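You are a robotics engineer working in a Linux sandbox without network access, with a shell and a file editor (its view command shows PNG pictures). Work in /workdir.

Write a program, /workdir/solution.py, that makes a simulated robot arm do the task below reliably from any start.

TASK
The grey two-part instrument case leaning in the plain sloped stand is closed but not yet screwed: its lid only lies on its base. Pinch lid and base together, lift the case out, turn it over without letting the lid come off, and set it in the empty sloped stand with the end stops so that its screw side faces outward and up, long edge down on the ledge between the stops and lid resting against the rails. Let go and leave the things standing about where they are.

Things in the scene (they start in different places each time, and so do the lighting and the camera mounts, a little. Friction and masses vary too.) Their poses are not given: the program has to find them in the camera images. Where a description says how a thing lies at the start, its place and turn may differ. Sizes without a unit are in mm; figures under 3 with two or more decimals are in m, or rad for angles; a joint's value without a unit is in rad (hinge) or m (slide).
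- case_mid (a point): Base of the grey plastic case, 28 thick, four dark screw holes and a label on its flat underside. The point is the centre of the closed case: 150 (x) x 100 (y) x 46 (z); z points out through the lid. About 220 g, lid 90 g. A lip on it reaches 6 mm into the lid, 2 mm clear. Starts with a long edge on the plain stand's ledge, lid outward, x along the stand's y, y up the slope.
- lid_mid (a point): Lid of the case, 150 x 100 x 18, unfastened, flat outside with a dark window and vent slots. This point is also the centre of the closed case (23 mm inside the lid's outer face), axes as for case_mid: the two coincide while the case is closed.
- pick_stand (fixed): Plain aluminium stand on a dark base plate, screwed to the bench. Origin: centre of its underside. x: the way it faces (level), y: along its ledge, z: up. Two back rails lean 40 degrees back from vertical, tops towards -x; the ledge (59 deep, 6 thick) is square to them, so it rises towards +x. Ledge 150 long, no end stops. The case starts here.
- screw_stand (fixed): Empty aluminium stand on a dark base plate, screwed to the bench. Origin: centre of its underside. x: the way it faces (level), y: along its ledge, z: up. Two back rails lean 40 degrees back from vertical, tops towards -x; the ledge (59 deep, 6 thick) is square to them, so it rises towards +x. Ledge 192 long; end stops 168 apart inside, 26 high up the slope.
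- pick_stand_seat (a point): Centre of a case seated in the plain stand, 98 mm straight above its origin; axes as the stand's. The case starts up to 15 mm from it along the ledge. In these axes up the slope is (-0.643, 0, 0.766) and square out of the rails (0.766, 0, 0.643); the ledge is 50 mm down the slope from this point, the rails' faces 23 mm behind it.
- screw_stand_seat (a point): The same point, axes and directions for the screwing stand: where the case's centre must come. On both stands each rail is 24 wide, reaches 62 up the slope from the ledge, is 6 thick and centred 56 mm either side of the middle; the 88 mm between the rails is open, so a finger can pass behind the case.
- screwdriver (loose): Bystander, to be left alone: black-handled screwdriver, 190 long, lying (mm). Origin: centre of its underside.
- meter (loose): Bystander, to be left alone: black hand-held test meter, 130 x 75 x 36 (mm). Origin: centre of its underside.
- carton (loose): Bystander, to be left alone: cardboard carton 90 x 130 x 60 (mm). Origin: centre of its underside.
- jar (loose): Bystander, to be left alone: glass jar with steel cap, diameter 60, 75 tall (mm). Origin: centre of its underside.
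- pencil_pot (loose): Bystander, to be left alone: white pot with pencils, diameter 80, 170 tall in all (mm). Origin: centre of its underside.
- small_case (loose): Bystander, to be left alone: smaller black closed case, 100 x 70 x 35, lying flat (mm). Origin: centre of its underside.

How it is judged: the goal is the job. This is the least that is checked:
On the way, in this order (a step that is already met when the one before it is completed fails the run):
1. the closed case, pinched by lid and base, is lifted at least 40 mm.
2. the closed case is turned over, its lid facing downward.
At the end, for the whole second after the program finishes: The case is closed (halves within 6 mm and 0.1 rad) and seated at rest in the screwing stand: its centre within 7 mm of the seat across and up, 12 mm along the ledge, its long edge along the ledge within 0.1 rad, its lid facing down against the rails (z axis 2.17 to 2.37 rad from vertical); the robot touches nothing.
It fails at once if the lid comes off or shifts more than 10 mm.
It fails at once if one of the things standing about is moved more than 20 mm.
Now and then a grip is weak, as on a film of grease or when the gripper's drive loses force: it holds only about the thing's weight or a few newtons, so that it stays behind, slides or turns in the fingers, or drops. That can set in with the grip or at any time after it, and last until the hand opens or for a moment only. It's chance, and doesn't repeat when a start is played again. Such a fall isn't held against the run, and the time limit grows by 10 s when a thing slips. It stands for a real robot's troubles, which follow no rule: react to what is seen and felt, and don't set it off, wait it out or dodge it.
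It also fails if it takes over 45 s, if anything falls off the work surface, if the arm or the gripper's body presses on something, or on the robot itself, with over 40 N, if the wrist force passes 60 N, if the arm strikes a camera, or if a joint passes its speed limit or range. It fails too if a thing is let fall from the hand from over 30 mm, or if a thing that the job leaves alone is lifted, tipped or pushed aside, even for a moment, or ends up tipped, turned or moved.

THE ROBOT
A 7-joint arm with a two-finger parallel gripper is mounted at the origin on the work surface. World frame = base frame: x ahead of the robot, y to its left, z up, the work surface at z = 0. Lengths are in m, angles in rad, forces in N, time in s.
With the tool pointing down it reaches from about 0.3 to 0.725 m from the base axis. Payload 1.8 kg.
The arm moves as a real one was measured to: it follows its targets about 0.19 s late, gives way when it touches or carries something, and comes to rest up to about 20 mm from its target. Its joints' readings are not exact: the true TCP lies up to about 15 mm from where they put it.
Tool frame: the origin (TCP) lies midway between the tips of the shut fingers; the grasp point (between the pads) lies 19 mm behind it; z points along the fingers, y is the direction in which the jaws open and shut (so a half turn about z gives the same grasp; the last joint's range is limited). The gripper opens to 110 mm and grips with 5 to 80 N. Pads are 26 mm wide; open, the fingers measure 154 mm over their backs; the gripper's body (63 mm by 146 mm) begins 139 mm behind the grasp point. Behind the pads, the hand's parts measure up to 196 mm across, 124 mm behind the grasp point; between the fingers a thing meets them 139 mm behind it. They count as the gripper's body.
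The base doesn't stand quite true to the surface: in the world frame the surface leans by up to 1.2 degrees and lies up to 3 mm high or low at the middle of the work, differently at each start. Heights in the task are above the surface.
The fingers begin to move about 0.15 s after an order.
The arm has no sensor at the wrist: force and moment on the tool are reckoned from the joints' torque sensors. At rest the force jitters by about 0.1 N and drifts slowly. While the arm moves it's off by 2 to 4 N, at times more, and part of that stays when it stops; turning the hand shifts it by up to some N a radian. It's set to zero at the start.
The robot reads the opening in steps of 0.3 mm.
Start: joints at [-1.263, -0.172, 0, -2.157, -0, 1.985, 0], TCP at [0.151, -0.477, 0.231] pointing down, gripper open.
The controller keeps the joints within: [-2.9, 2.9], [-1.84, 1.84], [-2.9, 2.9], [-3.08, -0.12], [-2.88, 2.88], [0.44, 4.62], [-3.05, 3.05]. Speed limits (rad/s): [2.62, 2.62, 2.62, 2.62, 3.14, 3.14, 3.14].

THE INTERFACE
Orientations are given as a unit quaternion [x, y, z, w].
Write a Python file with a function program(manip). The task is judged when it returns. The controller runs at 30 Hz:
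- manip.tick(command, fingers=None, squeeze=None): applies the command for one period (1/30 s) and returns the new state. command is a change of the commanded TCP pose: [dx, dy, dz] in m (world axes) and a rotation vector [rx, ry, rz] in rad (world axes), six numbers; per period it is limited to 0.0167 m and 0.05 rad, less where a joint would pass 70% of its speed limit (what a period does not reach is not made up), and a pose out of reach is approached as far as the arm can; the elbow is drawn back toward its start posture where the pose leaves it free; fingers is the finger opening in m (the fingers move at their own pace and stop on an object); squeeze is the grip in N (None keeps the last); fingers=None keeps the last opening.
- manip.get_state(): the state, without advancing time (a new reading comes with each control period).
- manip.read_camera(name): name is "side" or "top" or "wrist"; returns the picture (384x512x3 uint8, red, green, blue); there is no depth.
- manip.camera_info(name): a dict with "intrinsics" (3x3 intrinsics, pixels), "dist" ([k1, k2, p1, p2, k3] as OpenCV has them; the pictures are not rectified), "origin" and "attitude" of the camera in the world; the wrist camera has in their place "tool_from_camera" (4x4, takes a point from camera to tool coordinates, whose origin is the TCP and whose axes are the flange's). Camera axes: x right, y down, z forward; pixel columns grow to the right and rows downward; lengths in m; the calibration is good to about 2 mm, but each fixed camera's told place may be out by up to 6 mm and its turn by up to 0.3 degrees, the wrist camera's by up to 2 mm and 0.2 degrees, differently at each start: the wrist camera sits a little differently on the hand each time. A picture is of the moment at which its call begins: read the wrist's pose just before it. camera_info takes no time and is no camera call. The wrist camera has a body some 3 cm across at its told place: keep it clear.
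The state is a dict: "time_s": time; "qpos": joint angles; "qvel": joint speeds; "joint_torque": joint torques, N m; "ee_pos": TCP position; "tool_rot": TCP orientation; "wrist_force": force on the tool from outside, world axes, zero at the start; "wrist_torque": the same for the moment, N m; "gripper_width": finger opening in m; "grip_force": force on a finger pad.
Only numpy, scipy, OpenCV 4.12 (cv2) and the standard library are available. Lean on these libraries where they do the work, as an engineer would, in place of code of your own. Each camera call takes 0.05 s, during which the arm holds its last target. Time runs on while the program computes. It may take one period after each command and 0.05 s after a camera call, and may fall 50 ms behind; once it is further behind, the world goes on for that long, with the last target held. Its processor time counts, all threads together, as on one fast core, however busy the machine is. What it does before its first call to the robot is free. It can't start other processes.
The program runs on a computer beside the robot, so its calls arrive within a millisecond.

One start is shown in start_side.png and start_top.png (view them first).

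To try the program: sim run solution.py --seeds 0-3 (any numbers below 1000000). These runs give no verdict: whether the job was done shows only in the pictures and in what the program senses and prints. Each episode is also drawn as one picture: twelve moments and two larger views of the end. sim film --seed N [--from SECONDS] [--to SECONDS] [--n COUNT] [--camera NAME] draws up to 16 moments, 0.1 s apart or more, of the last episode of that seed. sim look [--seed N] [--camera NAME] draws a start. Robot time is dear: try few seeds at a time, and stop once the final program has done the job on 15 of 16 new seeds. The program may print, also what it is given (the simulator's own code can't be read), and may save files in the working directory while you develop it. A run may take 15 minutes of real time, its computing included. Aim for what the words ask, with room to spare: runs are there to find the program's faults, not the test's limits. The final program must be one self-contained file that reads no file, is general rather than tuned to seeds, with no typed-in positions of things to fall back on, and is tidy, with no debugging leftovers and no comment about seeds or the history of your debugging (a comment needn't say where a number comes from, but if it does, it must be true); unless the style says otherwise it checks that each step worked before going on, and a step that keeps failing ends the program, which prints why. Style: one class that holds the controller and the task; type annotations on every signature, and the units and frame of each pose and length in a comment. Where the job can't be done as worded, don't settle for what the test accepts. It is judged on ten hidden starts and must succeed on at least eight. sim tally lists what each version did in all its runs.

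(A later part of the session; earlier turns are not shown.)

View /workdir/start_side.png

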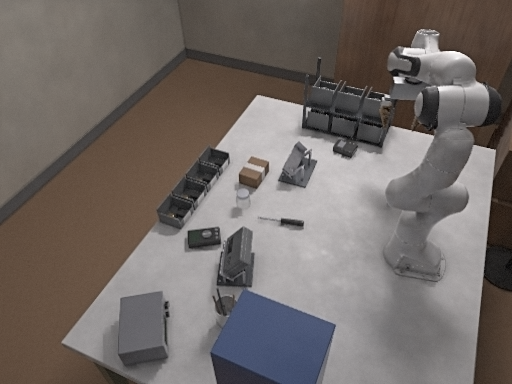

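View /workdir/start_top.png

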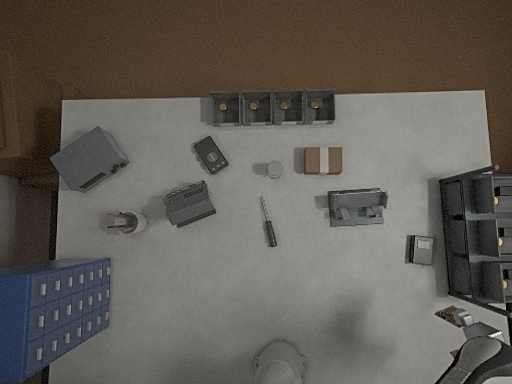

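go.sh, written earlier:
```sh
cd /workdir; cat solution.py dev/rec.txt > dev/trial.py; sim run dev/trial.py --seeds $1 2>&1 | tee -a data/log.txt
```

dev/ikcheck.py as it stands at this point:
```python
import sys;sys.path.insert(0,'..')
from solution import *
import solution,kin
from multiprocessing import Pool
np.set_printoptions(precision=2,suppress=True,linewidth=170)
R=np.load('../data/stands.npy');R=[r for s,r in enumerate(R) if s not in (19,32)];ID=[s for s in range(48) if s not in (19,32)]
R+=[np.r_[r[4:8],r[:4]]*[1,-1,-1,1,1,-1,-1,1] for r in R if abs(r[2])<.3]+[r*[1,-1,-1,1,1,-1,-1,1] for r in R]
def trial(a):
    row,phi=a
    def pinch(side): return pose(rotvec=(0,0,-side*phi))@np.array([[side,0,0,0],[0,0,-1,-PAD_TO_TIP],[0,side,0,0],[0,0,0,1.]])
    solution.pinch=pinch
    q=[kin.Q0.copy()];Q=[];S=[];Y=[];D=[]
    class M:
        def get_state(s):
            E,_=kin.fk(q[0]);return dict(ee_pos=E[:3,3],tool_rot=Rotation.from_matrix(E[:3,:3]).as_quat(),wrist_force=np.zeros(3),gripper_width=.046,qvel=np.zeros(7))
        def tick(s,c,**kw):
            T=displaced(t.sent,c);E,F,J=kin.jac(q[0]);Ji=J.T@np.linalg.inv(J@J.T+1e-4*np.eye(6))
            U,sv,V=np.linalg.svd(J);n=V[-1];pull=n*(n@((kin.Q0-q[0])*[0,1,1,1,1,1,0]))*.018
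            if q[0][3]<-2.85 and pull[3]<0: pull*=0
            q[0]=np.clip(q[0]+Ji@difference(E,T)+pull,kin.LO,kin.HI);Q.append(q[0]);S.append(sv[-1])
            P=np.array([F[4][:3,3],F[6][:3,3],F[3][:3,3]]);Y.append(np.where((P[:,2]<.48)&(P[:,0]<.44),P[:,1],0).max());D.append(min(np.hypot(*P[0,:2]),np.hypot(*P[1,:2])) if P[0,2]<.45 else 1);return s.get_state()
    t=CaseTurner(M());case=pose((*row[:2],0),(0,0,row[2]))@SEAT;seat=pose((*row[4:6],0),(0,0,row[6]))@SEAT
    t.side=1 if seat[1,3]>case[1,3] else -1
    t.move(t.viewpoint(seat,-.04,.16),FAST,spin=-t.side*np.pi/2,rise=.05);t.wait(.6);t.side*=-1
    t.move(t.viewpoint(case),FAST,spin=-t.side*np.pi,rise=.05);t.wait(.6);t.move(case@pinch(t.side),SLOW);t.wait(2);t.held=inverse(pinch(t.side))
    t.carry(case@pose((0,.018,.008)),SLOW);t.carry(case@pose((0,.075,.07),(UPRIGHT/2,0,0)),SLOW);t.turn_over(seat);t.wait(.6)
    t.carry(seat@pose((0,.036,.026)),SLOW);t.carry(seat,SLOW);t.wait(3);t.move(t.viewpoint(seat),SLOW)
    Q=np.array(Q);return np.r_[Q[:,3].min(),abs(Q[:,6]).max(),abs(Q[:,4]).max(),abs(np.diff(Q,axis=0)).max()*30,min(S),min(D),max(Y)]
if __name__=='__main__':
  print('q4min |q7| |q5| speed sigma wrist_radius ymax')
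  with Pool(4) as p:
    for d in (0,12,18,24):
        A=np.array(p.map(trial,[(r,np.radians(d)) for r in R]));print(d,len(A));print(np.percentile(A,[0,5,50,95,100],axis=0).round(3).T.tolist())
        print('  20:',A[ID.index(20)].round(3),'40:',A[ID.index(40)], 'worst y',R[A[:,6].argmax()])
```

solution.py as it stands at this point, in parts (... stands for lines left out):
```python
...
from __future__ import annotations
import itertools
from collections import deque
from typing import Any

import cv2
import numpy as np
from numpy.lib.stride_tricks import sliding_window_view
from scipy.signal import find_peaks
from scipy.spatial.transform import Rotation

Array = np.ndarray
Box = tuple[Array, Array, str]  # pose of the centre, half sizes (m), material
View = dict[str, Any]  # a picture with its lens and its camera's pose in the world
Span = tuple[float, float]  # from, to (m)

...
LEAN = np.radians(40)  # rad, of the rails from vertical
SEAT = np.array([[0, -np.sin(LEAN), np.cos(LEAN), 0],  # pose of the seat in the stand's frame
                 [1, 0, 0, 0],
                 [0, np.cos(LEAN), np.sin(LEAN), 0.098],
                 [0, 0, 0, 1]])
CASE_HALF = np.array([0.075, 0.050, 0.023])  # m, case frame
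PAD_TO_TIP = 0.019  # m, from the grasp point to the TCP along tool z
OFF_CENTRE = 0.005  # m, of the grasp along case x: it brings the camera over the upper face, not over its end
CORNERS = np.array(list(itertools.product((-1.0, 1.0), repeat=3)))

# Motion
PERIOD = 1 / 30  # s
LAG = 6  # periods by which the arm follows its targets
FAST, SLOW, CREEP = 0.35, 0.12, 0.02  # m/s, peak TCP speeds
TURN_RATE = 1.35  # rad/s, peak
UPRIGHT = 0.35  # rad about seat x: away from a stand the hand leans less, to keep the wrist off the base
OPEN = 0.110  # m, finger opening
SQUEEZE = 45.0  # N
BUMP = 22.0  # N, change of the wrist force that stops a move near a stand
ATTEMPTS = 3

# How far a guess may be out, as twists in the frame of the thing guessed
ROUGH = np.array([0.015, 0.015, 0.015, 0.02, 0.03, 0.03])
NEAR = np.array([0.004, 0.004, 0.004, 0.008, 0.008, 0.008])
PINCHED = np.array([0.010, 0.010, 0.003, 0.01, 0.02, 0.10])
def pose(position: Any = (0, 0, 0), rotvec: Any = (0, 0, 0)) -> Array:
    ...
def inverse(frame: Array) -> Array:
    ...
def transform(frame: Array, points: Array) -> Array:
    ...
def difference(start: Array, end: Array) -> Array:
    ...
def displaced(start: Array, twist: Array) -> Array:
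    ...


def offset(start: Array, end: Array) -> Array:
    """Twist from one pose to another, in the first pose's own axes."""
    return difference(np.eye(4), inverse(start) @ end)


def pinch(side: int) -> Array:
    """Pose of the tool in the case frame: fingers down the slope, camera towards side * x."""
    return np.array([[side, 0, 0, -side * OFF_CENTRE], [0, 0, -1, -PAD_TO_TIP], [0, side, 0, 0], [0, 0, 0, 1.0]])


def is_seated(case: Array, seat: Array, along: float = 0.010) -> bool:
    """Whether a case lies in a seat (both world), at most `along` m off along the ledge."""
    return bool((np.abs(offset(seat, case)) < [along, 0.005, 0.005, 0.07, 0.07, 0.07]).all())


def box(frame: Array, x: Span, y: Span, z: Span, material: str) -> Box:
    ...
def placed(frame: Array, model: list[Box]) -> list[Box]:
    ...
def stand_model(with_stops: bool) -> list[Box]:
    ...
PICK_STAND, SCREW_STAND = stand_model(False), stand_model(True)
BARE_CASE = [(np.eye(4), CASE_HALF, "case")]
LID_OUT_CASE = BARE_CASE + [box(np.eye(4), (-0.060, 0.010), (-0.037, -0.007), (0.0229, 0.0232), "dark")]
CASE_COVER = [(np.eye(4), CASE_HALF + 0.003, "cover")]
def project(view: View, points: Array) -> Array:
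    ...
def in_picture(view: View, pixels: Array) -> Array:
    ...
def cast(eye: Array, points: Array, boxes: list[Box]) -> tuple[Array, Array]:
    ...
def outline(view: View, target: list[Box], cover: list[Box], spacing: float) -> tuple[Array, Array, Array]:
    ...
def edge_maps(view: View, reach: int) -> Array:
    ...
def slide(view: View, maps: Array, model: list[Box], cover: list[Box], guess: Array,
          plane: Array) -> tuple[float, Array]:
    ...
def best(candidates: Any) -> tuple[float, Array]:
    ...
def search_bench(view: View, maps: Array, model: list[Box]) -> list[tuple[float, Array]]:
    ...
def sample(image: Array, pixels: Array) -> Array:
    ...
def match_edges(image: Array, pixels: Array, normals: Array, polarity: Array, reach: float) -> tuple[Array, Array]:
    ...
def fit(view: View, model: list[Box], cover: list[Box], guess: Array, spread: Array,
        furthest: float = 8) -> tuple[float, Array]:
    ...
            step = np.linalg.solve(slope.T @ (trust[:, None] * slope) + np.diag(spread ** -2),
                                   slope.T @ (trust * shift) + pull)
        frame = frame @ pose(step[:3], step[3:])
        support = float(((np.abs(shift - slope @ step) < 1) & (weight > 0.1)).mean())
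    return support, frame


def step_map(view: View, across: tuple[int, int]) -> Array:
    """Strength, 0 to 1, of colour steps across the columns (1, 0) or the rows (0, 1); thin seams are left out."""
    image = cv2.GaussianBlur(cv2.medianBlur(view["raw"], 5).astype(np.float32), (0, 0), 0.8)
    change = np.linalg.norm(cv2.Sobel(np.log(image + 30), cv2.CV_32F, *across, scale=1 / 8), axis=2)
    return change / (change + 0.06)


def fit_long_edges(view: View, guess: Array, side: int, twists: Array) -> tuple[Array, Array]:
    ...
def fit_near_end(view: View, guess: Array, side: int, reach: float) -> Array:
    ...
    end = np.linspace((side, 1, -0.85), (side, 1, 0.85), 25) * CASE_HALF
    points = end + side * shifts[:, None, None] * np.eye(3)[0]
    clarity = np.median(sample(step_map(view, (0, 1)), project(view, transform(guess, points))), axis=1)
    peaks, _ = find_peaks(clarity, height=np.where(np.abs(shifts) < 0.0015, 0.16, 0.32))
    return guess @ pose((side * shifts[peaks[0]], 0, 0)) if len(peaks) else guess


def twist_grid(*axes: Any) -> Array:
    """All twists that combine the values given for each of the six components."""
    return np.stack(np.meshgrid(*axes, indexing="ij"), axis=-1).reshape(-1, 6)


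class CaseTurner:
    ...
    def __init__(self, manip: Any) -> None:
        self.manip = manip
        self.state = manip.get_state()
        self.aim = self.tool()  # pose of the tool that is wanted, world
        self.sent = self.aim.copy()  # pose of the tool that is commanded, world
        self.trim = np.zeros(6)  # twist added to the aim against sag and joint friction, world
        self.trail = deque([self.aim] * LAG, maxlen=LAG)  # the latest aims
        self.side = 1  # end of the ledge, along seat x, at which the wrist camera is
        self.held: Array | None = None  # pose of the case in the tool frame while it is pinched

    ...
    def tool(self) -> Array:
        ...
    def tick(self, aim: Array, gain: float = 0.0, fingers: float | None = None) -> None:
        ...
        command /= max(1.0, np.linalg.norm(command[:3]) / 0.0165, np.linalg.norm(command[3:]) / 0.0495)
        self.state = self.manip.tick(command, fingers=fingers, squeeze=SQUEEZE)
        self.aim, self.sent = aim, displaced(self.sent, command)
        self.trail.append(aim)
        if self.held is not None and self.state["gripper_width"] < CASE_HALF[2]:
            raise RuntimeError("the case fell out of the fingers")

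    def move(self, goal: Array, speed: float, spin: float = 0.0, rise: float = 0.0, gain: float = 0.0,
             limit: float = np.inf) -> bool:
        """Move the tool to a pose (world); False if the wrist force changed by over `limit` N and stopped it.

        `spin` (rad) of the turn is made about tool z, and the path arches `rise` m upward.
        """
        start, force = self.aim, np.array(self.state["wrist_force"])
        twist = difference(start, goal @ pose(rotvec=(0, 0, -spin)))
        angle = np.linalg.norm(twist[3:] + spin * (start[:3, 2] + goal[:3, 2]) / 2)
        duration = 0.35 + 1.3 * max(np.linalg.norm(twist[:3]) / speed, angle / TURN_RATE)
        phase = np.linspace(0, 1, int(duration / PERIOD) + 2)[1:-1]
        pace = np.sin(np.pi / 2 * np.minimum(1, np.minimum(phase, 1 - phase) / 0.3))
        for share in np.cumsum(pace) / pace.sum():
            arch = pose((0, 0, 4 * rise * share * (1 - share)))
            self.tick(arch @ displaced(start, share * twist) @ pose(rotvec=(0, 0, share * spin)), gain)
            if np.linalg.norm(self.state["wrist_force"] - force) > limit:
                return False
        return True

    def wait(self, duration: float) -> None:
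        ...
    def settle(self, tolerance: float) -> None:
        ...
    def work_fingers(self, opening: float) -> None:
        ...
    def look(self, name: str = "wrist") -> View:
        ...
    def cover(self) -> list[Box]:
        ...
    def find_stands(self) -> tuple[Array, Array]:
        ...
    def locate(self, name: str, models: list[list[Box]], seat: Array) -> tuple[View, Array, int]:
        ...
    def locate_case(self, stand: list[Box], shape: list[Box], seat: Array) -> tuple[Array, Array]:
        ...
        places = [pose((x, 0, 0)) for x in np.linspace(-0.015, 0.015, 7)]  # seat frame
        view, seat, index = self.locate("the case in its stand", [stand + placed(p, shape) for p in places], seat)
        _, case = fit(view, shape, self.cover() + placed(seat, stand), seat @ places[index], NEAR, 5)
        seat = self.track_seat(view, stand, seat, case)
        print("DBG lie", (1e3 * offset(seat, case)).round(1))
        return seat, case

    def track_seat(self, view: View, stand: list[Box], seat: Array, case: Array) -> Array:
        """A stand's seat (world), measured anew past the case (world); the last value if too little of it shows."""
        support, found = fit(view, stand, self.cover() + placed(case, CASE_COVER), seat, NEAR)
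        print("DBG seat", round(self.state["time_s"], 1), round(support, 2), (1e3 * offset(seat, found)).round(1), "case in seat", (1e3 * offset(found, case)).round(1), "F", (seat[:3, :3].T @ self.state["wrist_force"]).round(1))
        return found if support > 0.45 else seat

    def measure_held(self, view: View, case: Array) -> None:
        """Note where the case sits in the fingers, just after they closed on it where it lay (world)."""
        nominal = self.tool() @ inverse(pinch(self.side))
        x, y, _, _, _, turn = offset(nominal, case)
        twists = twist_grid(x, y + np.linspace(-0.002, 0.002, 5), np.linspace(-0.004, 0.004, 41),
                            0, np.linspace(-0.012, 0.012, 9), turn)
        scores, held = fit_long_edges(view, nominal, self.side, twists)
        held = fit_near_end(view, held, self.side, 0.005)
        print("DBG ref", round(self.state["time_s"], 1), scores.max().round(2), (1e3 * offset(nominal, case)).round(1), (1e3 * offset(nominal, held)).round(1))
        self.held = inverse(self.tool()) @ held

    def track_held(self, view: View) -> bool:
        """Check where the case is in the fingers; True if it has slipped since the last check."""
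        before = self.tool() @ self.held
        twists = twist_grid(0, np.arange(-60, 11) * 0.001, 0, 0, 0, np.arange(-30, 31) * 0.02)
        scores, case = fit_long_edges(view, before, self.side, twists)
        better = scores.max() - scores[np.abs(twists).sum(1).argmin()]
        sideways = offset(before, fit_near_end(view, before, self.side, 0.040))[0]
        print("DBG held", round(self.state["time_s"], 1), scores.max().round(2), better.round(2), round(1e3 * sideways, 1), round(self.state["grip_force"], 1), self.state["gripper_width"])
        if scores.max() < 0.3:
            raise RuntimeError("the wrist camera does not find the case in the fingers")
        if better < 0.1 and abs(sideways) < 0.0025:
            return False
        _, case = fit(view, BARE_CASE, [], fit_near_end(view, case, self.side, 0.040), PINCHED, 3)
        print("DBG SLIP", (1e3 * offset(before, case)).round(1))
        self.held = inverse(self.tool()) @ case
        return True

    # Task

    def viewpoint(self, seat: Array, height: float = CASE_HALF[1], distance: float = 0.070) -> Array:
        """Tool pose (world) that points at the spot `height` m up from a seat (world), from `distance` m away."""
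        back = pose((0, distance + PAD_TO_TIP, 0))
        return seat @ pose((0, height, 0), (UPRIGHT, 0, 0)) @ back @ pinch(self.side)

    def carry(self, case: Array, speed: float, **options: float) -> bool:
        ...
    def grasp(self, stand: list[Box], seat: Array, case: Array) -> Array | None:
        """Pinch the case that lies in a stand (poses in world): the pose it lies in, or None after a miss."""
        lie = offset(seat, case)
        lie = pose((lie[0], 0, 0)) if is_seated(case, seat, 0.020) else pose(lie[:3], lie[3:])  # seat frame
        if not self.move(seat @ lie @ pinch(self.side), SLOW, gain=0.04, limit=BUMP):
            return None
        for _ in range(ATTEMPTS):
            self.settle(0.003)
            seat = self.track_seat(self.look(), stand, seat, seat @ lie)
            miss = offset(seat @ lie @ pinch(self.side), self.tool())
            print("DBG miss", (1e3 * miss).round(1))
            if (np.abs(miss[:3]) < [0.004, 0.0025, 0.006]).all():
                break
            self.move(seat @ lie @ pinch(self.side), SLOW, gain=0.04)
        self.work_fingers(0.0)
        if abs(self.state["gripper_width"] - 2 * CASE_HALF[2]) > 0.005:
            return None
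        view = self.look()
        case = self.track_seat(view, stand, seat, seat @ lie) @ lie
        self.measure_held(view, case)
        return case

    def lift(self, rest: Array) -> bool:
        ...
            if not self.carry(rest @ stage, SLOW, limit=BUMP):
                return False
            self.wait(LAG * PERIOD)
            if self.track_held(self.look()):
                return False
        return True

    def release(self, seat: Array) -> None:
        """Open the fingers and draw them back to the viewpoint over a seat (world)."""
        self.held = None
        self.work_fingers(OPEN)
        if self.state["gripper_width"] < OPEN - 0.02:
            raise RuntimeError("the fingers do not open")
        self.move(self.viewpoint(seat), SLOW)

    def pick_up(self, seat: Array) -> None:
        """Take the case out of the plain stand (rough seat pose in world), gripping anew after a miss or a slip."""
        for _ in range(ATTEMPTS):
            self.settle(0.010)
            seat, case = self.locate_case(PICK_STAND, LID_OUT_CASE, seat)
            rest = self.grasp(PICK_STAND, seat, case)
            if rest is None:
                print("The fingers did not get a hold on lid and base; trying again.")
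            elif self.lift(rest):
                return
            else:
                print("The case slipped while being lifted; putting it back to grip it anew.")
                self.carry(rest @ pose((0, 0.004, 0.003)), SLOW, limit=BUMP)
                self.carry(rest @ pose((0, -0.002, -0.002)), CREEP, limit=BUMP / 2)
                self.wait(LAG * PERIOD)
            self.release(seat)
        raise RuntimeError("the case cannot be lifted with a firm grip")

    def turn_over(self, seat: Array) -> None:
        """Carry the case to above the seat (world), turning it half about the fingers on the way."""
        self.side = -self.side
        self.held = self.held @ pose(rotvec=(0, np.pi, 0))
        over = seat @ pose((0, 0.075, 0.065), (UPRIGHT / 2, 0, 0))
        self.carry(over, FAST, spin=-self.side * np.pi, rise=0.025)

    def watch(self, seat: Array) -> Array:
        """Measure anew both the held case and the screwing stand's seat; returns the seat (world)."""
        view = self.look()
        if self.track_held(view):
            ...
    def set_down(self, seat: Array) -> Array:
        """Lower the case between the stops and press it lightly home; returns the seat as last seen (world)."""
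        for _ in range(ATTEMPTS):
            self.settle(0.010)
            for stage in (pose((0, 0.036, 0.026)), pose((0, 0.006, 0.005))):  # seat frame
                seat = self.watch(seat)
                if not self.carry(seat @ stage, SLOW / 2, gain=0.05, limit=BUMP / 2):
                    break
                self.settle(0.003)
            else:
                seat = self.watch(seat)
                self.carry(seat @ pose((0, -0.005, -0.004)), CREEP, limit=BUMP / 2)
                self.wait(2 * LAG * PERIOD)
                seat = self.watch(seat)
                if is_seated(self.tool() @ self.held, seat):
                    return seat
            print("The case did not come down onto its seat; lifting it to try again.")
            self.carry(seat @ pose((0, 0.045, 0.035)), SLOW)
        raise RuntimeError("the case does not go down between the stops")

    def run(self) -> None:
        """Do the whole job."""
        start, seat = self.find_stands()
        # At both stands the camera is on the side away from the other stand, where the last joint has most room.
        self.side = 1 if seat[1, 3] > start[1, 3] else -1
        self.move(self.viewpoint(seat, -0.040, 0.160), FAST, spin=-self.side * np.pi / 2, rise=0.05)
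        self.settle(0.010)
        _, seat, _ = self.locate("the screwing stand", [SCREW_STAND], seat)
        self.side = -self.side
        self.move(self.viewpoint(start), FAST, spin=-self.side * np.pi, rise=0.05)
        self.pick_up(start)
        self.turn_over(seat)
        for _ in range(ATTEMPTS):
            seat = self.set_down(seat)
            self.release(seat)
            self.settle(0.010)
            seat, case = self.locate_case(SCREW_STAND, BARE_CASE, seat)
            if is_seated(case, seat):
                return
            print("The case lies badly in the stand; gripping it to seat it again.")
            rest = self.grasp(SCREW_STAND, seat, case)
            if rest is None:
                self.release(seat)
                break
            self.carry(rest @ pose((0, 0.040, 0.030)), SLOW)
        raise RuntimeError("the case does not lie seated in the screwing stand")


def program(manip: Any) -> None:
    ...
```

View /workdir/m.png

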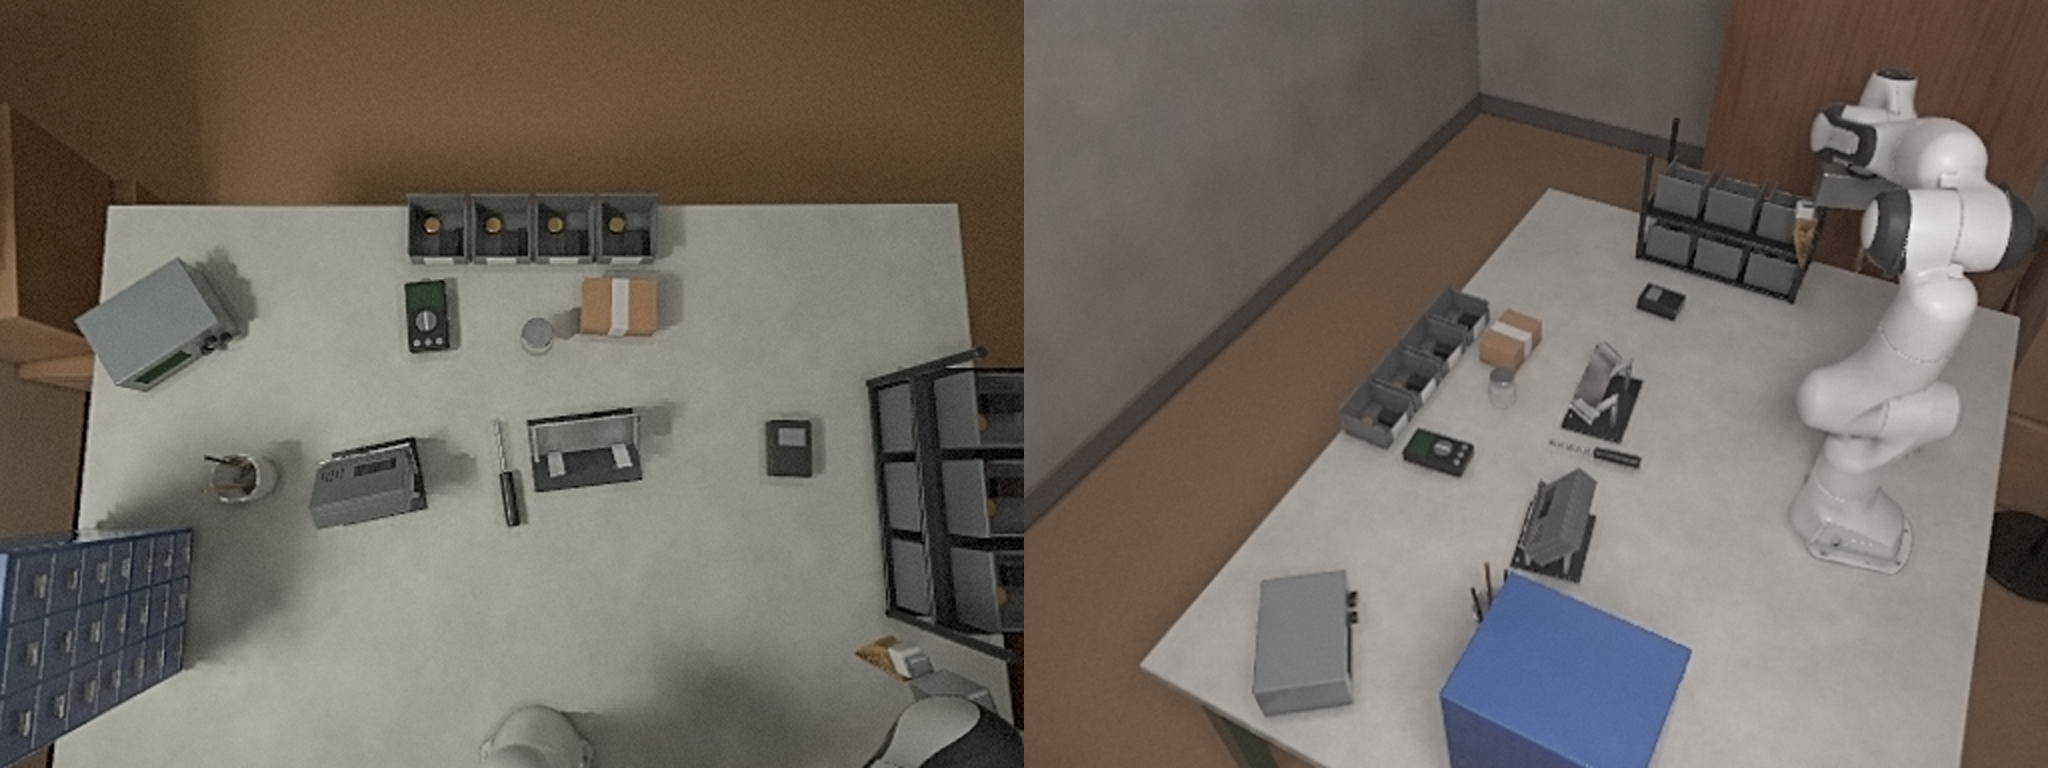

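```bash
cd /workdir; cp solution.py dev/v2.py; python3 - <<'E'
s=open('solution.py').read()
def cut(a,b,new):
    global s
    i=s.index(a);j=s.index(b,i);s=s[:i]+new+s[j:]
cut('def pinch(','def is_seated','''def pinch(side: int, slant: float) -> Array:
    """Pose of the tool in the case frame, for a grasp at the centre with the fingers pointing down the slope.

    The hand slants by `slant` rad towards the end side * x, which is also the camera's side.
    """
    square = np.array([[side, 0, 0, 0], [0, 0, -1, -PAD_TO_TIP], [0, side, 0, 0], [0, 0, 0, 1.0]])
    return pose(rotvec=(0, 0, -side * slant)) @ square


def choose_slant(seats: list[Array], sides: list[int]) -> float:
    """The hand's slant (rad) that leaves the arm most at ease at the given seats (world) and camera sides.

    A hand square to the ledge would fold the wrist against the shoulder at a near stand, and in line
    with the arm it would bring the wrist close to a singularity.
    """
    def strain(slant: float) -> float:
        total = 0.01 * abs(slant - 0.3)
        for seat, side in zip(seats, sides):
            tool = seat @ pinch(side, slant)
            (x, y), (ahead, left) = tool[:2, 3] - WRIST_TO_TIP * tool[:2, 2], tool[:2, 2]  # world
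            askew = side * (np.arctan2(y, x) - np.arctan2(left, ahead))  # rad, between the arm and the hand
            total += (max(0, WRIST_RADIUS - np.hypot(x, y)) + 1.5 * max(0, abs(y) - WRIST_SIDEWAYS)
                      + 0.03 * max(0, 0.9 - askew))
        return total

    return min(np.linspace(0.15, 0.60, 19), key=strain)


''')
cut('OFF_CENTRE =','CORNERS =','WRIST_TO_TIP = 0.348  # m, from the last joint to the TCP along tool z\n')
s=s.replace('OPEN = 0.110','''WRIST_RADIUS = 0.36  # m, least wanted level distance of the wrist from the base axis
WRIST_SIDEWAYS = 0.45  # m, most wanted |y| of the wrist, world: the bench's sides are furnished
OPEN = 0.110''')
cut('def step_map','def twist_grid','''def step_maps(view: View) -> tuple[Array, Array]:
    """Strength, 0 to 1, of colour steps across the columns and across the rows; thin seams are left out."""
    image = np.log(cv2.GaussianBlur(cv2.medianBlur(view["raw"], 5).astype(np.float32), (0, 0), 0.8) + 30)
    changes = [np.linalg.norm(cv2.Sobel(image, cv2.CV_32F, *d, scale=1 / 8), axis=2) for d in ((1, 0), (0, 1))]
    return changes[0] / (changes[0] + 0.06), changes[1] / (changes[1] + 0.06)


def pinched_edges(side: int) -> tuple[Array, Array, Array]:
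    """Points (case frame, m) on the edges of a pinched case that a camera beyond its end side * x sees.

    They are the long edges of the upper face, the sides of the end face, and that face's top and bottom.
    """
    long = [np.linspace((-0.2 * side, 1, way), (0.95 * side, 1, way), 30) for way in (-1, 1)]
    sides = [np.linspace((side, 0.9, way), (side, -0.9, way), 12) for way in (-1, 1)]
    across = [np.linspace((side, way, -0.85), (side, way, 0.85), 12) for way in (-1, 1)]
    return tuple(np.vstack(edges) * CASE_HALF for edges in (long, sides, across))


def edge_scores(view: View, steps: Array, frame: Array, twists: Array, edges: Array) -> Array:
    """Mean of a step map over edge points (own frame, m) of a pose (world), for each twist in its own axes."""
    points = edges @ Rotation.from_rotvec(twists[:, 3:]).as_matrix().transpose(0, 2, 1) + twists[:, None, :3]
    return sample(steps, project(view, transform(frame, points))).mean(1)


def search_pinched(view: View, guess: Array, side: int, twists: Array, reach: float) -> tuple[float, float, Array]:
    """Find the pinched case among twists (case frame) of a guess (world), and up to `reach` m along its x.

    Returns the score of the guess, the best score and the best pose (world).
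    """
    columns, rows = step_maps(view)
    long, sides, across = pinched_edges(side)

    def scores(frame: Array, moves: Array) -> Array:
        return sum(edge_scores(view, steps, frame, moves, edges)
                   for steps, edges in ((columns, long), (columns, sides), (rows, across))) / 3

    twist = twists[edge_scores(view, columns, guess, twists, long).argmax()]
    case = guess @ pose(twist[:3], twist[3:])
    for moves in (twist_grid(np.arange(-reach, reach, 0.0007), (-0.002, 0, 0.002), 0, 0, 0, np.linspace(-0.1, 0.1, 15)),
                  twist_grid(*[np.linspace(-0.0012, 0.0012, 9)] * 2, 0, 0, 0, np.linspace(-0.012, 0.012, 7))):
        found = scores(case, moves)
        case = case @ pose(*np.split(moves[found.argmax()], 2))
    return float(scores(guess, np.zeros((1, 6)))[0]), float(found.max()), case


''')
s=s.replace('from scipy.signal import find_peaks\n','')
s=s.replace('''        self.held: Array''','''        self.slant = 0.0  # rad, of the hand towards that end
        self.held: Array''')
s=s.replace('pinch(self.side)','pinch(self.side, self.slant)')
cut('    def track_seat','    # Task','''    def track_seat(self, view: View, stand: list[Box], seat: Array, case: Array) -> Array:
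        """A stand's seat (world), measured anew past the case (world); the last value if too little of it shows."""
        cover, maps, axes = self.cover() + placed(case, CASE_COVER), edge_maps(view, 18), view["camera"][:3, :3].T
        _, start = best(slide(view, maps, stand, cover, pose(depth * axes[2]) @ seat, axes[:2])
                        for depth in (-0.004, 0, 0.004))
        support, found = fit(view, stand, cover, start, NEAR, 5)
        print("DBG seat", round(self.state["time_s"], 1), round(support, 2), (1e3 * offset(seat, found)).round(1), "case in seat", (1e3 * offset(found, case)).round(1), "F", (seat[:3, :3].T @ self.state["wrist_force"]).round(1))
        return found if support > 0.45 else seat

    def measure_held(self, view: View, case: Array) -> None:
        """Note where the case sits in the fingers, just after they closed on it where it lay (world)."""
        nominal = self.tool() @ inverse(pinch(self.side, self.slant))
        x, y, _, _, _, turn = offset(nominal, case)
        twists = twist_grid(x, y + np.linspace(-0.004, 0.004, 9), np.linspace(-0.004, 0.004, 41),
                            0, np.linspace(-0.012, 0.012, 9), turn)
        _, score, held = search_pinched(view, nominal, self.side, twists, 0.012)
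        sup, refined = fit(view, BARE_CASE, [], held, PINCHED, 3)
        print("DBG ref", round(self.state["time_s"], 1), round(score, 2), round(sup, 2), (1e3 * offset(nominal, case)).round(1), (1e3 * offset(nominal, held)).round(1), (1e3 * offset(nominal, refined)).round(1))
        self.held = inverse(self.tool()) @ held

    def track_held(self, view: View) -> bool:
        """Check where the case is in the fingers; True if it has slipped since the last check."""
        before = self.tool() @ self.held
        twists = twist_grid(0, np.arange(-60, 11) * 0.001, 0, 0, 0, np.arange(-30, 31) * 0.02)
        unmoved, score, case = search_pinched(view, before, self.side, twists, 0.040)
        slip = offset(before, case)
        print("DBG held", round(self.state["time_s"], 1), round(unmoved, 2), round(score, 2), (1e3 * slip).round(1), round(self.state["grip_force"], 1), self.state["gripper_width"])
        if max(unmoved, score) < 0.25:
            raise RuntimeError("the wrist camera does not find the case in the fingers")
        if score < unmoved + 0.08 or (np.linalg.norm(slip[:2]) < 0.003 and abs(slip[5]) < 0.04):
            return False
        self.held = inverse(self.tool()) @ case
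        return True

''')
cut('    def pick_up','    def turn_over','''    def pick_up(self, seat: Array) -> None:
        """Take the case out of the plain stand (rough seat pose in world), gripping anew after a miss or a slip."""
        case = None
        for _ in range(ATTEMPTS):
            if case is None:
                self.settle(0.010)
                seat, case = self.locate_case(PICK_STAND, LID_OUT_CASE, seat)
            seat, case = self.grasp(PICK_STAND, seat, case)
            if self.held is None:
                print("The fingers did not get a hold on lid and base; looking again.")
                self.let_go()
                self.move(self.viewpoint(seat), SLOW)
                case = None
            elif self.lift(case):
                return
            else:
                print("The case slipped while being lifted; putting it back to grip it anew.")
                self.carry(case @ pose((0, 0.004, 0.003)), SLOW, limit=BUMP)
                self.carry(case @ pose((0, -0.002, -0.002)), CREEP, limit=BUMP / 2)
                self.wait(LAG * PERIOD)
                self.let_go()
        raise RuntimeError("the case cannot be lifted with a firm grip")

''')
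cut('    def release','    def pick_up','''    def let_go(self) -> None:
        """Open the fingers."""
        self.held = None
        self.work_fingers(OPEN)
        if self.state["gripper_width"] < OPEN - 0.02:
            raise RuntimeError("the fingers do not open")

''')
cut('    def grasp','    def lift','''    def grasp(self, stand: list[Box], seat: Array, case: Array) -> tuple[Array, Array]:
        """Pinch the case that lies in a stand; `held` is set if that worked.

        Takes the poses (world) of the seat and the case, and returns them as seen from close by.
        """
        lie = inverse(seat) @ case  # pose of the case, seat frame
        if is_seated(case, seat, 0.020):
            lie = pose((lie[0, 3], 0, 0))
        grip = lie @ pinch(self.side, self.slant)  # pose of the tool, seat frame
        for _ in range(ATTEMPTS):
            if not self.move(seat @ grip, SLOW, limit=BUMP):
                return seat, case
            self.settle(0.003)
            seat = self.track_seat(self.look(), stand, seat, seat @ lie)
            miss = offset(seat @ lie, self.tool() @ inverse(pinch(self.side, self.slant)))
            print("DBG miss", (1e3 * miss).round(1))
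            if (np.abs(miss[:3]) < [0.008, 0.008, 0.003]).all():
                break
        self.work_fingers(0.0)
        if abs(self.state["gripper_width"] - 2 * CASE_HALF[2]) < 0.005:
            self.measure_held(self.look(), seat @ lie)
        return seat, seat @ lie

''')
cut('        self.move(self.viewpoint(seat, -0.040','        self.settle','''        self.slant = choose_slant([seat, start], [self.side, -self.side])
        print("DBG slant", self.slant)
        self.move(self.viewpoint(seat, -0.040, 0.160), FAST, spin=-self.side * np.pi / 2, rise=0.05)
''')
cut('''            self.release(seat)
            self.settle(0.010)''','        raise RuntimeError("the case does not lie','''            self.let_go()
            self.move(self.viewpoint(seat), SLOW)
            self.settle(0.010)
            seat, case = self.locate_case(SCREW_STAND, BARE_CASE, seat)
            if is_seated(case, seat):
                return
            print("The case lies badly in the stand; gripping it to seat it again.")
            seat, case = self.grasp(SCREW_STAND, seat, case)
            if self.held is None:
                self.let_go()
                self.move(self.viewpoint(seat), SLOW)
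                break
            self.carry(case @ pose((0, 0.040, 0.030)), SLOW)
''')
s=s.replace('rise: float = 0.0, gain: float = 0.0,','rise: float = 0.0, gain: float = 0.04,').replace('SLOW / 2, gain=0.05,','SLOW / 2,').replace('CREEP, limit','CREEP, gain=0.0, limit')
open('solution.py','w').write(s)
k=open('dev/ikcheck.py').read()
k=k.replace("    row,phi=a\n","    row=a\n")
i=k.index('    def pinch');j=k.index('    q=[kin');k=k[:i]+k[j:]
k=k.replace("    t.move(t.viewpoint(seat,-.04","    t.slant=choose_slant([seat,case],[t.side,-t.side]);_t=t.tick;t.tick=lambda a,*k,**kw:_t(a)\n    t.move(t.viewpoint(seat,-.04").replace('pinch(t.side)','pinch(t.side,t.slant)').replace('min(D),max(Y)]','min(D),max(Y),t.slant,abs(np.diff(Q,axis=0)).max(1).argmax()/len(Q)]')
k=k[:k.index('    for d in')]+'''    A=np.array(p.map(trial,R));print(np.percentile(A,[0,5,50,95,100],axis=0).round(3))
    for i,a in enumerate(A):
        if a[0]<-2.95 or a[3]>2.2 or a[5]<.27 or a[6]>.46: print(ID[i] if i<len(ID) else '-',R[i],a)
'''
open('dev/ikcheck.py','w').write(k)
E
cd dev; OMP_NUM_THREADS=1 python3 ikcheck.py
```

```text
q4min |q7| |q5| speed sigma wrist_radius ymax
[[-3.    0.37  0.88  0.72  0.01  0.23  0.    0.15  0.03]
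 [-2.94  0.46  1.07  0.81  0.04  0.24  0.2   0.23  0.24]
 [-2.76  0.82  1.4   1.02  0.09  0.34  0.32  0.3   0.63]
 [-2.54  1.11  1.71  1.65  0.12  0.44  0.45  0.57  0.94]
 [-2.42  1.27  1.92  7.14  0.15  0.46  0.46  0.6   0.94]]
2 [ 0.5   0.3   0.28  0.38  0.51 -0.08 -0.28  0.31] [-2.85  1.04  1.27  0.87  0.1   0.26  0.44  0.6   0.58]
5 [ 0.57 -0.27  0.28  0.49  0.53  0.36 -0.28  0.53] [-2.66  0.37  1.14  1.5   0.08  0.46  0.46  0.15  0.67]
6 [ 0.47  0.26  0.    0.37  0.46 -0.16 -0.14  0.28] [-2.89  0.82  1.16  0.89  0.08  0.24  0.4   0.42  0.94]
18 [ 0.47 -0.31 -0.84  0.36  0.59  0.22  0.    0.44] [-2.81  1.09  1.91  7.14  0.01  0.27  0.4   0.57  0.68]
20 [ 0.63 -0.31  0.    0.52  0.46  0.11  0.28  0.27] [-3.    1.17  1.01  1.06  0.08  0.22  0.2   0.42  0.6 ]
25 [ 0.42  0.18 -0.28  0.32  0.42 -0.21  0.14  0.32] [-2.95  0.46  1.1   0.73  0.07  0.33  0.33  0.3   0.63]
33 [ 0.43 -0.33 -0.56  0.33  0.44  0.3   0.    0.38] [-2.98  0.95  1.67  1.3   0.08  0.31  0.41  0.32  0.39]
35 [ 0.57 -0.35  0.    0.5   0.43  0.22  0.28  0.27] [-2.93  1.08  1.08  1.    0.08  0.24  0.27  0.3   0.94]
41 [ 0.48  0.23  0.42  0.33  0.55 -0.34  0.    0.48] [-2.82  1.2   1.11  1.61  0.06  0.27  0.27  0.32  0.34]
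- [ 0.51  0.08  0.28  0.31  0.5  -0.3  -0.28  0.38] [-2.82  1.03  1.66  1.26  0.07  0.26  0.22  0.6   0.34]
- [ 0.46 -0.11 -0.28  0.27  0.63  0.31 -0.    0.52] [-2.92  1.07  1.17  1.51  0.05  0.24  0.45  0.42  0.4 ]
- [ 0.42  0.21 -0.14  0.32  0.42 -0.18  0.28  0.32] [-2.95  0.55  1.11  0.8   0.09  0.33  0.34  0.3   0.33]
- [ 0.43 -0.22 -0.28  0.27  0.57  0.35 -0.    0.5 ] [-2.87  0.92  1.52  1.37  0.06  0.26  0.45  0.3   0.4 ]
- [ 0.4   0.27 -0.14  0.36  0.51 -0.27  0.14  0.42] [-2.87  0.61  1.04  2.41  0.03  0.37  0.4   0.3   0.66]
- [ 0.5  -0.3  -0.28  0.38  0.51  0.08  0.28  0.31] [-2.84  1.04  1.24  0.88  0.1   0.26  0.22  0.6   0.59]
- [ 0.47 -0.26 -0.    0.37  0.46  0.16  0.14  0.28] [-2.89  0.92  1.13  0.88  0.08  0.24  0.27  0.42  0.94]
- [ 0.42 -0.33 -0.    0.39  0.54  0.28  0.14  0.42] [-2.81  0.85  1.09  2.93  0.    0.4   0.35  0.3   0.7 ]
- [ 0.47  0.31  0.84  0.36  0.59 -0.22 -0.    0.44] [-2.83  1.27  1.15  1.02  0.08  0.26  0.33  0.57  0.59]
- [ 0.63  0.31 -0.    0.52  0.46 -0.11 -0.28  0.27] [-2.99  1.14  1.07  1.05  0.08  0.23  0.45  0.42  0.58]
- [ 0.43  0.33  0.56  0.33  0.44 -0.3  -0.    0.38] [-3.    1.11  1.66  1.54  0.05  0.3   0.34  0.32  0.34]
- [ 0.57  0.35 -0.    0.5   0.43 -0.22 -0.28  0.27] [-2.93  1.04  1.13  1.    0.08  0.23  0.45  0.3   0.94]
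```

```bash
cd /workdir; python3 - <<'E'
s=open('solution.py').read()
s=s.replace("WRIST_SIDEWAYS = 0.45  # m, most wanted |y| of the wrist, world: the bench's sides are furnished","WRIST_ROOM = (-0.50, 0.45)  # m, world y between which the wrist is well clear of the furniture at the bench's sides")
s=s.replace('''            total += (max(0, WRIST_RADIUS - np.hypot(x, y)) + 1.5 * max(0, abs(y) - WRIST_SIDEWAYS)
                      + 0.03 * max(0, 0.9 - askew))''','''            total += (30 * max(0, WRIST_RADIUS - np.hypot(x, y)) ** 2 + 60 * (y - np.clip(y, *WRIST_ROOM)) ** 2
                      + 0.03 * max(0, 0.9 - askew))''')
open('solution.py','w').write(s)
E
cd dev; OMP_NUM_THREADS=1 python3 ikcheck.py; bash go.sh 20,27,40
```

```text
q4min |q7| |q5| speed sigma wrist_radius ymax
[[-3.    0.34  0.88  0.72  0.01  0.23  0.    0.15  0.03]
 [-2.91  0.46  1.03  0.81  0.04  0.26  0.21  0.3   0.24]
 [-2.76  0.82  1.41  1.03  0.09  0.34  0.32  0.3   0.63]
 [-2.54  1.08  1.71  1.82  0.12  0.44  0.45  0.57  0.94]
 [-2.42  1.27  1.92  8.06  0.15  0.5   0.46  0.6   0.94]]
2 [ 0.5   0.3   0.28  0.38  0.51 -0.08 -0.28  0.31] [-2.85  1.04  1.27  0.87  0.1   0.26  0.44  0.6   0.58]
5 [ 0.57 -0.27  0.28  0.49  0.53  0.36 -0.28  0.53] [-2.66  0.37  1.14  1.5   0.08  0.46  0.46  0.15  0.67]
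6 [ 0.47  0.26  0.    0.37  0.46 -0.16 -0.14  0.28] [-2.89  0.82  1.16  0.89  0.08  0.24  0.4   0.42  0.94]
18 [ 0.47 -0.31 -0.84  0.36  0.59  0.22  0.    0.44] [-2.81  1.09  1.91  7.14  0.01  0.27  0.4   0.57  0.68]
20 [ 0.63 -0.31  0.    0.52  0.46  0.11  0.28  0.27] [-2.89  1.05  0.91  1.16  0.09  0.26  0.25  0.6   0.59]
25 [ 0.42  0.18 -0.28  0.32  0.42 -0.21  0.14  0.32] [-2.95  0.46  1.1   0.73  0.07  0.33  0.33  0.3   0.63]
33 [ 0.43 -0.33 -0.56  0.33  0.44  0.3   0.    0.38] [-2.98  0.95  1.67  1.3   0.08  0.31  0.41  0.32  0.39]
35 [ 0.57 -0.35  0.    0.5   0.43  0.22  0.28  0.27] [-2.88  0.98  1.    1.03  0.09  0.24  0.31  0.42  0.59]
- [ 0.51  0.08  0.28  0.31  0.5  -0.3  -0.28  0.38] [-2.82  1.03  1.66  1.26  0.07  0.26  0.22  0.6   0.34]
- [ 0.53 -0.36  0.28  0.53  0.57  0.27 -0.28  0.49] [-2.6   0.74  0.9   5.27  0.03  0.48  0.41  0.27  0.67]
- [ 0.46 -0.11 -0.28  0.27  0.63  0.31 -0.    0.52] [-2.89  1.02  1.64  1.46  0.06  0.25  0.46  0.47  0.4 ]
- [ 0.42  0.21 -0.14  0.32  0.42 -0.18  0.28  0.32] [-2.95  0.55  1.11  0.8   0.09  0.33  0.34  0.3   0.33]
- [ 0.43 -0.22 -0.28  0.27  0.57  0.35 -0.    0.5 ] [-2.87  0.9   1.49  1.3   0.07  0.26  0.46  0.32  0.4 ]
- [ 0.4   0.27 -0.14  0.36  0.51 -0.27  0.14  0.42] [-2.87  0.61  1.04  2.41  0.03  0.37  0.4   0.3   0.66]
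- [ 0.5  -0.3  -0.28  0.38  0.51  0.08  0.28  0.31] [-2.84  1.04  1.24  0.88  0.1   0.26  0.22  0.6   0.59]
- [ 0.57  0.27 -0.28  0.49  0.53 -0.36  0.28  0.53] [-2.6   0.33  1.09  2.49  0.06  0.5   0.41  0.27  0.63]
- [ 0.47 -0.26 -0.    0.37  0.46  0.16  0.14  0.28] [-2.89  0.92  1.13  0.88  0.08  0.24  0.27  0.42  0.94]
- [ 0.42 -0.33 -0.    0.39  0.54  0.28  0.14  0.42] [-2.81  0.85  1.09  2.93  0.    0.4   0.35  0.3   0.7 ]
- [ 0.47  0.31  0.84  0.36  0.59 -0.22 -0.    0.44] [-2.83  1.27  1.15  1.02  0.08  0.26  0.33  0.57  0.59]
- [ 0.63  0.31 -0.    0.52  0.46 -0.11 -0.28  0.27] [-2.97  1.08  1.04  1.08  0.09  0.23  0.46  0.47  0.58]
- [ 0.43  0.33  0.56  0.33  0.44 -0.3  -0.    0.38] [-3.    1.11  1.66  1.54  0.05  0.3   0.34  0.32  0.34]
- [ 0.5  -0.37 -0.    0.47  0.56  0.26 -0.14  0.45] [-2.67  0.76  1.08  8.06  0.01  0.44  0.38  0.3   0.68]
- [ 0.57  0.35 -0.    0.5   0.43 -0.22 -0.28  0.27] [-2.92  1.02  1.12  0.97  0.08  0.24  0.46  0.32  0.94]
seed 20: ran (33.38 s, 1.88 s of it while the program computed)
  peaks (forces smoothed over 0.04 s; joint_speed as a share of its limit): {'wrist_N': 6.56, 'joint_speed': 0.37}
  printed:
    DBG slant 0.575
    DBG the screwing stand 5.3 0.71 [-0.3 -6.3  9.3 -6.1 15.1 -4.7] [0.5]
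    DBG the case in its stand 10.0 0.71 [ -7.5   5.9  -8.7   4.4 -20.6 -29.8] [0.39, 0.37, 0.37, 0.39, 0.39, 0.4, 0.36]
    DBG seat 10.0 0.91 [ 0.3  1.9  1.3  0.  -0.4 -0.4] case in seat [ 9.4 -1.6 -1.3  5.9  3.2 -0.4] F [-1.3  1.9  2. ]
    DBG lie [ 9.4 -1.6 -1.3  5.9  3.2 -0.4]
    DBG seat 13.2 0.58 [ 7.4  0.1  4.5 -2.9  3.9  1. ] case in seat [ 1.9 -0.1 -4.5  2.9 -3.9 -1. ] F [-0.7  2.6 -2. ]
    DBG miss [ -5.9   1.7  -1.4 -12.6  -9.7  -1.9]
    DBG ref 13.7 0.61 0.61 [ 6.8 -2.   1.2 11.9 -2.2  3.2] [  0.3  -5.4  -0.2   0.    0.  -31.6] [ -1.   -3.2  -0.4  -1.5   2.2 -20.6]
    DBG held 14.6 0.52 0.61 [ 1.3  1.4  0.  -0.   0.  18.9] 45.0 0.044109
    DBG held 16.1 0.42 0.55 [ 2.4  1.   0.   0.  -0.  24.6] 45.0 0.044109
    DBG held 20.8 0.45 0.64 [ -1.9   1.7   0.   -0.    0.  -30.3] 45.0 0.044109
    DBG seat 20.8 0.75 [ 4.   2.2 -2.2 -5.4  1.6 -1.3] case in seat [ -8.   75.8  65.5 189.7  45.3 -20.1] F [-4.4  0.7 -2.1]
    DBG held 23.6 0.48 0.65 [ -2.1   1.3   0.   -0.   -0.  -28. ] 45.0 0.044109
    DBG seat 23.6 0.7 [-0.2 -2.  -4.2 -4.4 -3.   2.9] case in seat [ -1.2  39.9  30.2  -8.2  18.8 -16.1] F [-5.  -0.2 -3. ]
    DBG held 26.2 0.45 0.58 [ -2.4   0.2   0.   -0.    0.  -20. ] 45.0 0.044109
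    DBG seat 26.2 0.67 [ 2.   2.6 -0.  -4.9  0.5 -0.6] case in seat [-1.9  3.5  4.7  2.9  0.5  0.9] F [-5.2  0.1 -3.7]
    DBG held 27.9 0.36 0.61 [-2.2  2.7  0.   0.  -0.  -4.6] 45.0 0.044109
    The case has slipped in the fingers; allowing for that.
    DBG seat 27.9 0.65 [ 1.2  1.6  0.3 -6.1  0.9  0.7] case in seat [ -6.6   0.2  -0.1   0.7  -2.  -14.7] F [-4.5  8.6 -1.1]
    DBG the case in its stand 31.7 0.82 [ -7.1  -2.5   5.3  -7.7   0.9 -14. ] [0.4, 0.42, 0.43, 0.42, 0.38, 0.39, 0.39]
    DBG seat 31.7 0.92 [ 0.7  1.5  0.8 -1.3 -1.5  2.2] case in seat [-5.7 -1.3 -0.9  5.1  1.1 -3.8] F [-6.1  2.4 -1. ]
    DBG lie [-5.7 -1.3 -0.9  5.1  1.1 -3.8]
    Done: the case is seated in the screwing stand, screw side out.
    qmin [-1.26 -1.09 -0.4  -2.87 -0.82  1.62 -0.96] qmax [ 0.22  0.61  1.45 -1.4   0.92  2.91  0.49]
    data/run_1799221400495686531.pkl
seed 27: ran (41.32 s, 2.22 s of it while the program computed)
  peaks (forces smoothed over 0.04 s; joint_speed as a share of its limit): {'wrist_N': 7.45, 'joint_speed': 0.37}
  printed:
    DBG slant 0.44999999999999996
    DBG the screwing stand 5.0 0.75 [ -0.4  -5.4  10.4 -31.2 -14.3 -20.9] [0.51]
    DBG the case in its stand 9.9 0.83 [ -3.9  -1.8  -7.2  -5.3 -26.1  -3.2] [0.44, 0.47, 0.48, 0.44, 0.41, 0.39, 0.37]
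    DBG seat 9.9 0.91 [-2.9 -1.7 -0.9 -0.5  2.9 -0.3] case in seat [-2.4  2.4  1.1  2.1 -1.9  0.1] F [-1.9  0.6 -0.1]
    DBG lie [-2.4  2.4  1.1  2.1 -1.9  0.1]
    DBG seat 13.2 0.58 [6.4 0.7 1.6 0.2 2.3 0.6] case in seat [-8.8 -0.7 -1.6 -0.2 -2.3 -0.6] F [-1.7  0.8 -0.9]
    DBG miss [-5.9 -2.9 -0.8 -5.2 -3.8  2.5]
    DBG ref 13.8 0.49 0.72 [ 7.   2.5 -7.8 17.4 10.5  0. ] [ 4.4  4.6 -1.  -0.   9.  -4. ] [ 3.6  5.7 -1.4  2.2  3.4 -3.7]
    DBG held 14.6 0.5 0.51 [-0.5  0.4  0.   0.  -0.  -0. ] 45.0 0.044109
    DBG held 16.1 0.52 0.52 [-0.1  0.1  0.   0.  -0.   1.7] 45.0 0.044109
    DBG held 20.9 0.53 0.54 [ 0.5  1.2 -0.  -0.  -0.  -5.1] 45.0 0.044109
    DBG seat 20.9 0.61 [ 2.8  2.7 -1.1 -1.1  3.2  4.3] case in seat [  2.8  69.7  69.3 188.6   8.6  -2.1] F [ 1.3 -0.5 -6. ]
    DBG held 23.8 0.51 0.52 [ 0.4  0.7 -0.  -0.   0.  -1.7] 45.0 0.044109
    DBG seat 23.8 0.63 [ 1.1  1.6 -1.2 -3.3  2.4  1.5] case in seat [-2.4 32.5 27.5 -4.9  1.9 -5.2] F [ 2.5 -2.5 -6.2]
    DBG held 26.2 0.58 0.62 [  1.    2.7   0.   -0.   -0.  -13.1] 45.0 0.044109
    DBG seat 26.2 0.64 [ 0.4  2.7 -0.4 -5.6 -1.4  3.1] case in seat [-1.3  2.4  5.5 -0.2  4.5 -2.9] F [ 2.3 -0.6 -4.2]
    DBG held 27.9 0.38 0.48 [  5.5  12.2   0.   -0.   -0.  444. ] 45.0 0.044109
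    The case has slipped in the fingers; allowing for that.
    DBG seat 27.9 0.64 [ 0.8  3.   1.3 -3.7 -2.2  4.1] case in seat [  5.4  10.7  -0.5  -6.9   5.4 439.7] F [ 2.5  3.6 -3.3]
    The case did not come down onto its seat; lifting it to try again.
    DBG held 30.3 0.24 0.55 [  -8.5   -7.9    0.    -0.    -0.  -433.1] 45.0 0.044109
    The case has slipped in the fingers; allowing for that.
    DBG seat 30.3 0.68 [-0.9 -3.8  2.6 -6.9 -2.3 17.3] case in seat [  -4.8   38.1   33.1    0.1    3.9 -459.5] F [ 1.  -2.1 -5.1]
    DBG held 32.4 0.49 0.5 [-0.7 -1.1  0.   0.  -0.   3.4] 45.0 0.044109
    DBG seat 32.4 0.69 [ 0.6  1.6 -3.3 -0.2 -3.8 -3.2] case in seat [-2.9 34.4 26.5  1.7  4.   8.7] F [ 0.1  0.2 -6.3]
    DBG held 33.9 0.58 0.46 [  7.1  11.    0.   -0.   -0.  436. ] 45.0 0.044109
    DBG seat 33.9 0.64 [ 0.1  0.8 -0.6  0.1  2.8 -1.4] case in seat [-0.4  4.3  5.  -1.3 -1.5 -1.8] F [ 1.9 -0.1 -6. ]
    DBG held 35.8 0.44 0.46 [  3.9  10.7  -0.    0.    0.  429.1] 45.0 0.044109
    DBG seat 35.8 0.61 [ 0.3  0.4  0.1  0.5  2.3 -0.4] case in seat [ 1.1  0.3  0.3 -6.2 -4.   0.6] F [ 0.9  4.6 -4.4]
    DBG the case in its stand 39.7 0.87 [ -2.1  -4.8   3.7   3.  -11.   -7.6] [0.38, 0.41, 0.45, 0.46, 0.45, 0.42, 0.42]
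    DBG seat 39.7 0.87 [-0.8 -0.8 -0.2 -0.9  0.8 -0.3] case in seat [ 1.2  1.7  0.4  3.6 -1.9  1.6] F [ 1.1  2.6 -1.7]
    DBG lie [ 1.2  1.7  0.4  3.6 -1.9  1.6]
    Done: the case is seated in the screwing stand, screw side out.
    qmin [-1.26 -1.09 -0.42 -2.77 -1.01  1.54 -0.43] qmax [ 1.13  0.51  1.15 -1.84  1.68  2.88  0.9 ]
    data/run_1799221410513878527.pkl
seed 40: ran (34.68 s, 2.07 s of it while the program computed)
  peaks (forces smoothed over 0.04 s; joint_speed as a share of its limit): {'wrist_N': 5.51, 'joint_speed': 0.63}
  printed:
    DBG slant 0.6
    DBG the screwing stand 5.2 0.78 [  1.7  -9.1  19.3 -27.  -22.  -32.4] [0.47]
    DBG the case in its stand 10.4 0.64 [ 4.5 -3.1  8.6 -3.5 10.6  4.4] [0.43, 0.43, 0.43, 0.41, 0.42, 0.39, 0.39]
    DBG seat 10.4 0.92 [-0.2  0.8  0.4 -0.2  2.  -0.1] case in seat [-4.3 -3.  -1.1  3.  -0.2 -5.1] F [-1.8  0.3  0.1]
    DBG lie [-4.3 -3.  -1.1  3.  -0.2 -5.1]
    DBG seat 13.7 0.75 [ 8.3  0.5 -0.9  4.3 -2.9 -1.1] case in seat [-12.5  -0.5   1.   -4.3   2.9   1.1] F [-1.3 -1.2 -1.1]
    DBG miss [-7.6 -4.   3.8 -6.6 -2.2  1.9]
    DBG seat 15.5 0.75 [ 0.8 -1.8 -0.6  4.1 -0.   0.8] case in seat [-5.1  1.8  0.6 -4.1  0.  -0.8] F [-1.  -0.9 -0.1]
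    DBG miss [-0.   2.6  0.8 -7.   2.5  6.4]
    DBG ref 16.1 0.64 0.78 [-0.1 -2.8  0.   5.3 -1.2 -5.6] [ -7.3  -1.7   1.3   0.1  -9.  -19.8] [ -8.   -0.5   1.2   2.6  -0.3 -14.8]
    DBG held 16.9 0.6 0.62 [ -1.3  -2.3   0.    0.    0.  -26.9] 45.0 0.044109
    DBG held 18.4 0.68 0.68 [-0.4  0.1  0.   0.  -0.  -1.1] 45.0 0.044109
    DBG held 23.4 0.44 0.46 [-0.  -1.   0.  -0.  -0.  11.4] 45.0 0.044109
    DBG seat 23.4 0.78 [ 1.8  4.7 -1.8  2.2  1.2  1.9] case in seat [ -7.3  69.   66.2 174.9  -8.2 -20.2] F [-1.4 -2.4 -2.1]
    DBG held 25.8 0.4 0.35 [ 14.5  16.5   0.    0.   -0.  381.7] 45.0 0.044109
    DBG seat 25.8 0.76 [ 1.3 -0.1 -3.1  0.6  0.1  4.3] case in seat [-3.1 37.4 30.6 -7.2  3.3 -5.4] F [-2.  -2.3 -3.1]
    DBG held 27.4 0.4 0.49 [ 3.  2.  0.  0. -0.  4.] 45.0 0.044109
    The case has slipped in the fingers; allowing for that.
    DBG seat 27.4 0.61 [ 2.5  1.9  0.1 -1.9  4.4  2.2] case in seat [-1.5  6.5  3.   1.6 -3.6  0. ] F [-1.1 -1.4 -3.6]
    DBG held 29.2 0.42 0.47 [ 0.2 -0.3 -0.   0.  -0.   9.7] 45.0 0.043848
    DBG seat 29.2 0.62 [ 0.3  0.1 -0.3 -1.1  1.  -0.1] case in seat [-1.7  0.3  0.6 -3.4 -1.8  0.6] F [-0.2  5.9 -2.5]
    DBG the case in its stand 33.1 0.79 [ -6.6  -3.9   3.7   7.1   2.2 -21.4] [0.41, 0.42, 0.45, 0.45, 0.43, 0.41, 0.41]
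    DBG seat 33.1 0.89 [-1.   1.2  0.8  0.3 -0.7  0.8] case in seat [-3.7 -1.  -1.1  6.  -2.3  0.3] F [ 0.4  0.4 -0.1]
    DBG lie [-3.7 -1.  -1.1  6.  -2.3  0.3]
    Done: the case is seated in the screwing stand, screw side out.
    qmin [-1.32 -0.97 -0.64 -2.67 -0.75  1.69 -0.82] qmax [ 0.37  0.23  1.92 -1.9   1.83  2.94  0.97]
    data/run_1799221405764574760.pkl
seed 20 drawn, picture: /workdir/pics/film_11_20.png
seed 27 drawn, picture: /workdir/pics/film_11_27.png
seed 40 drawn, picture: /workdir/pics/film_11_40.png
3 run
```

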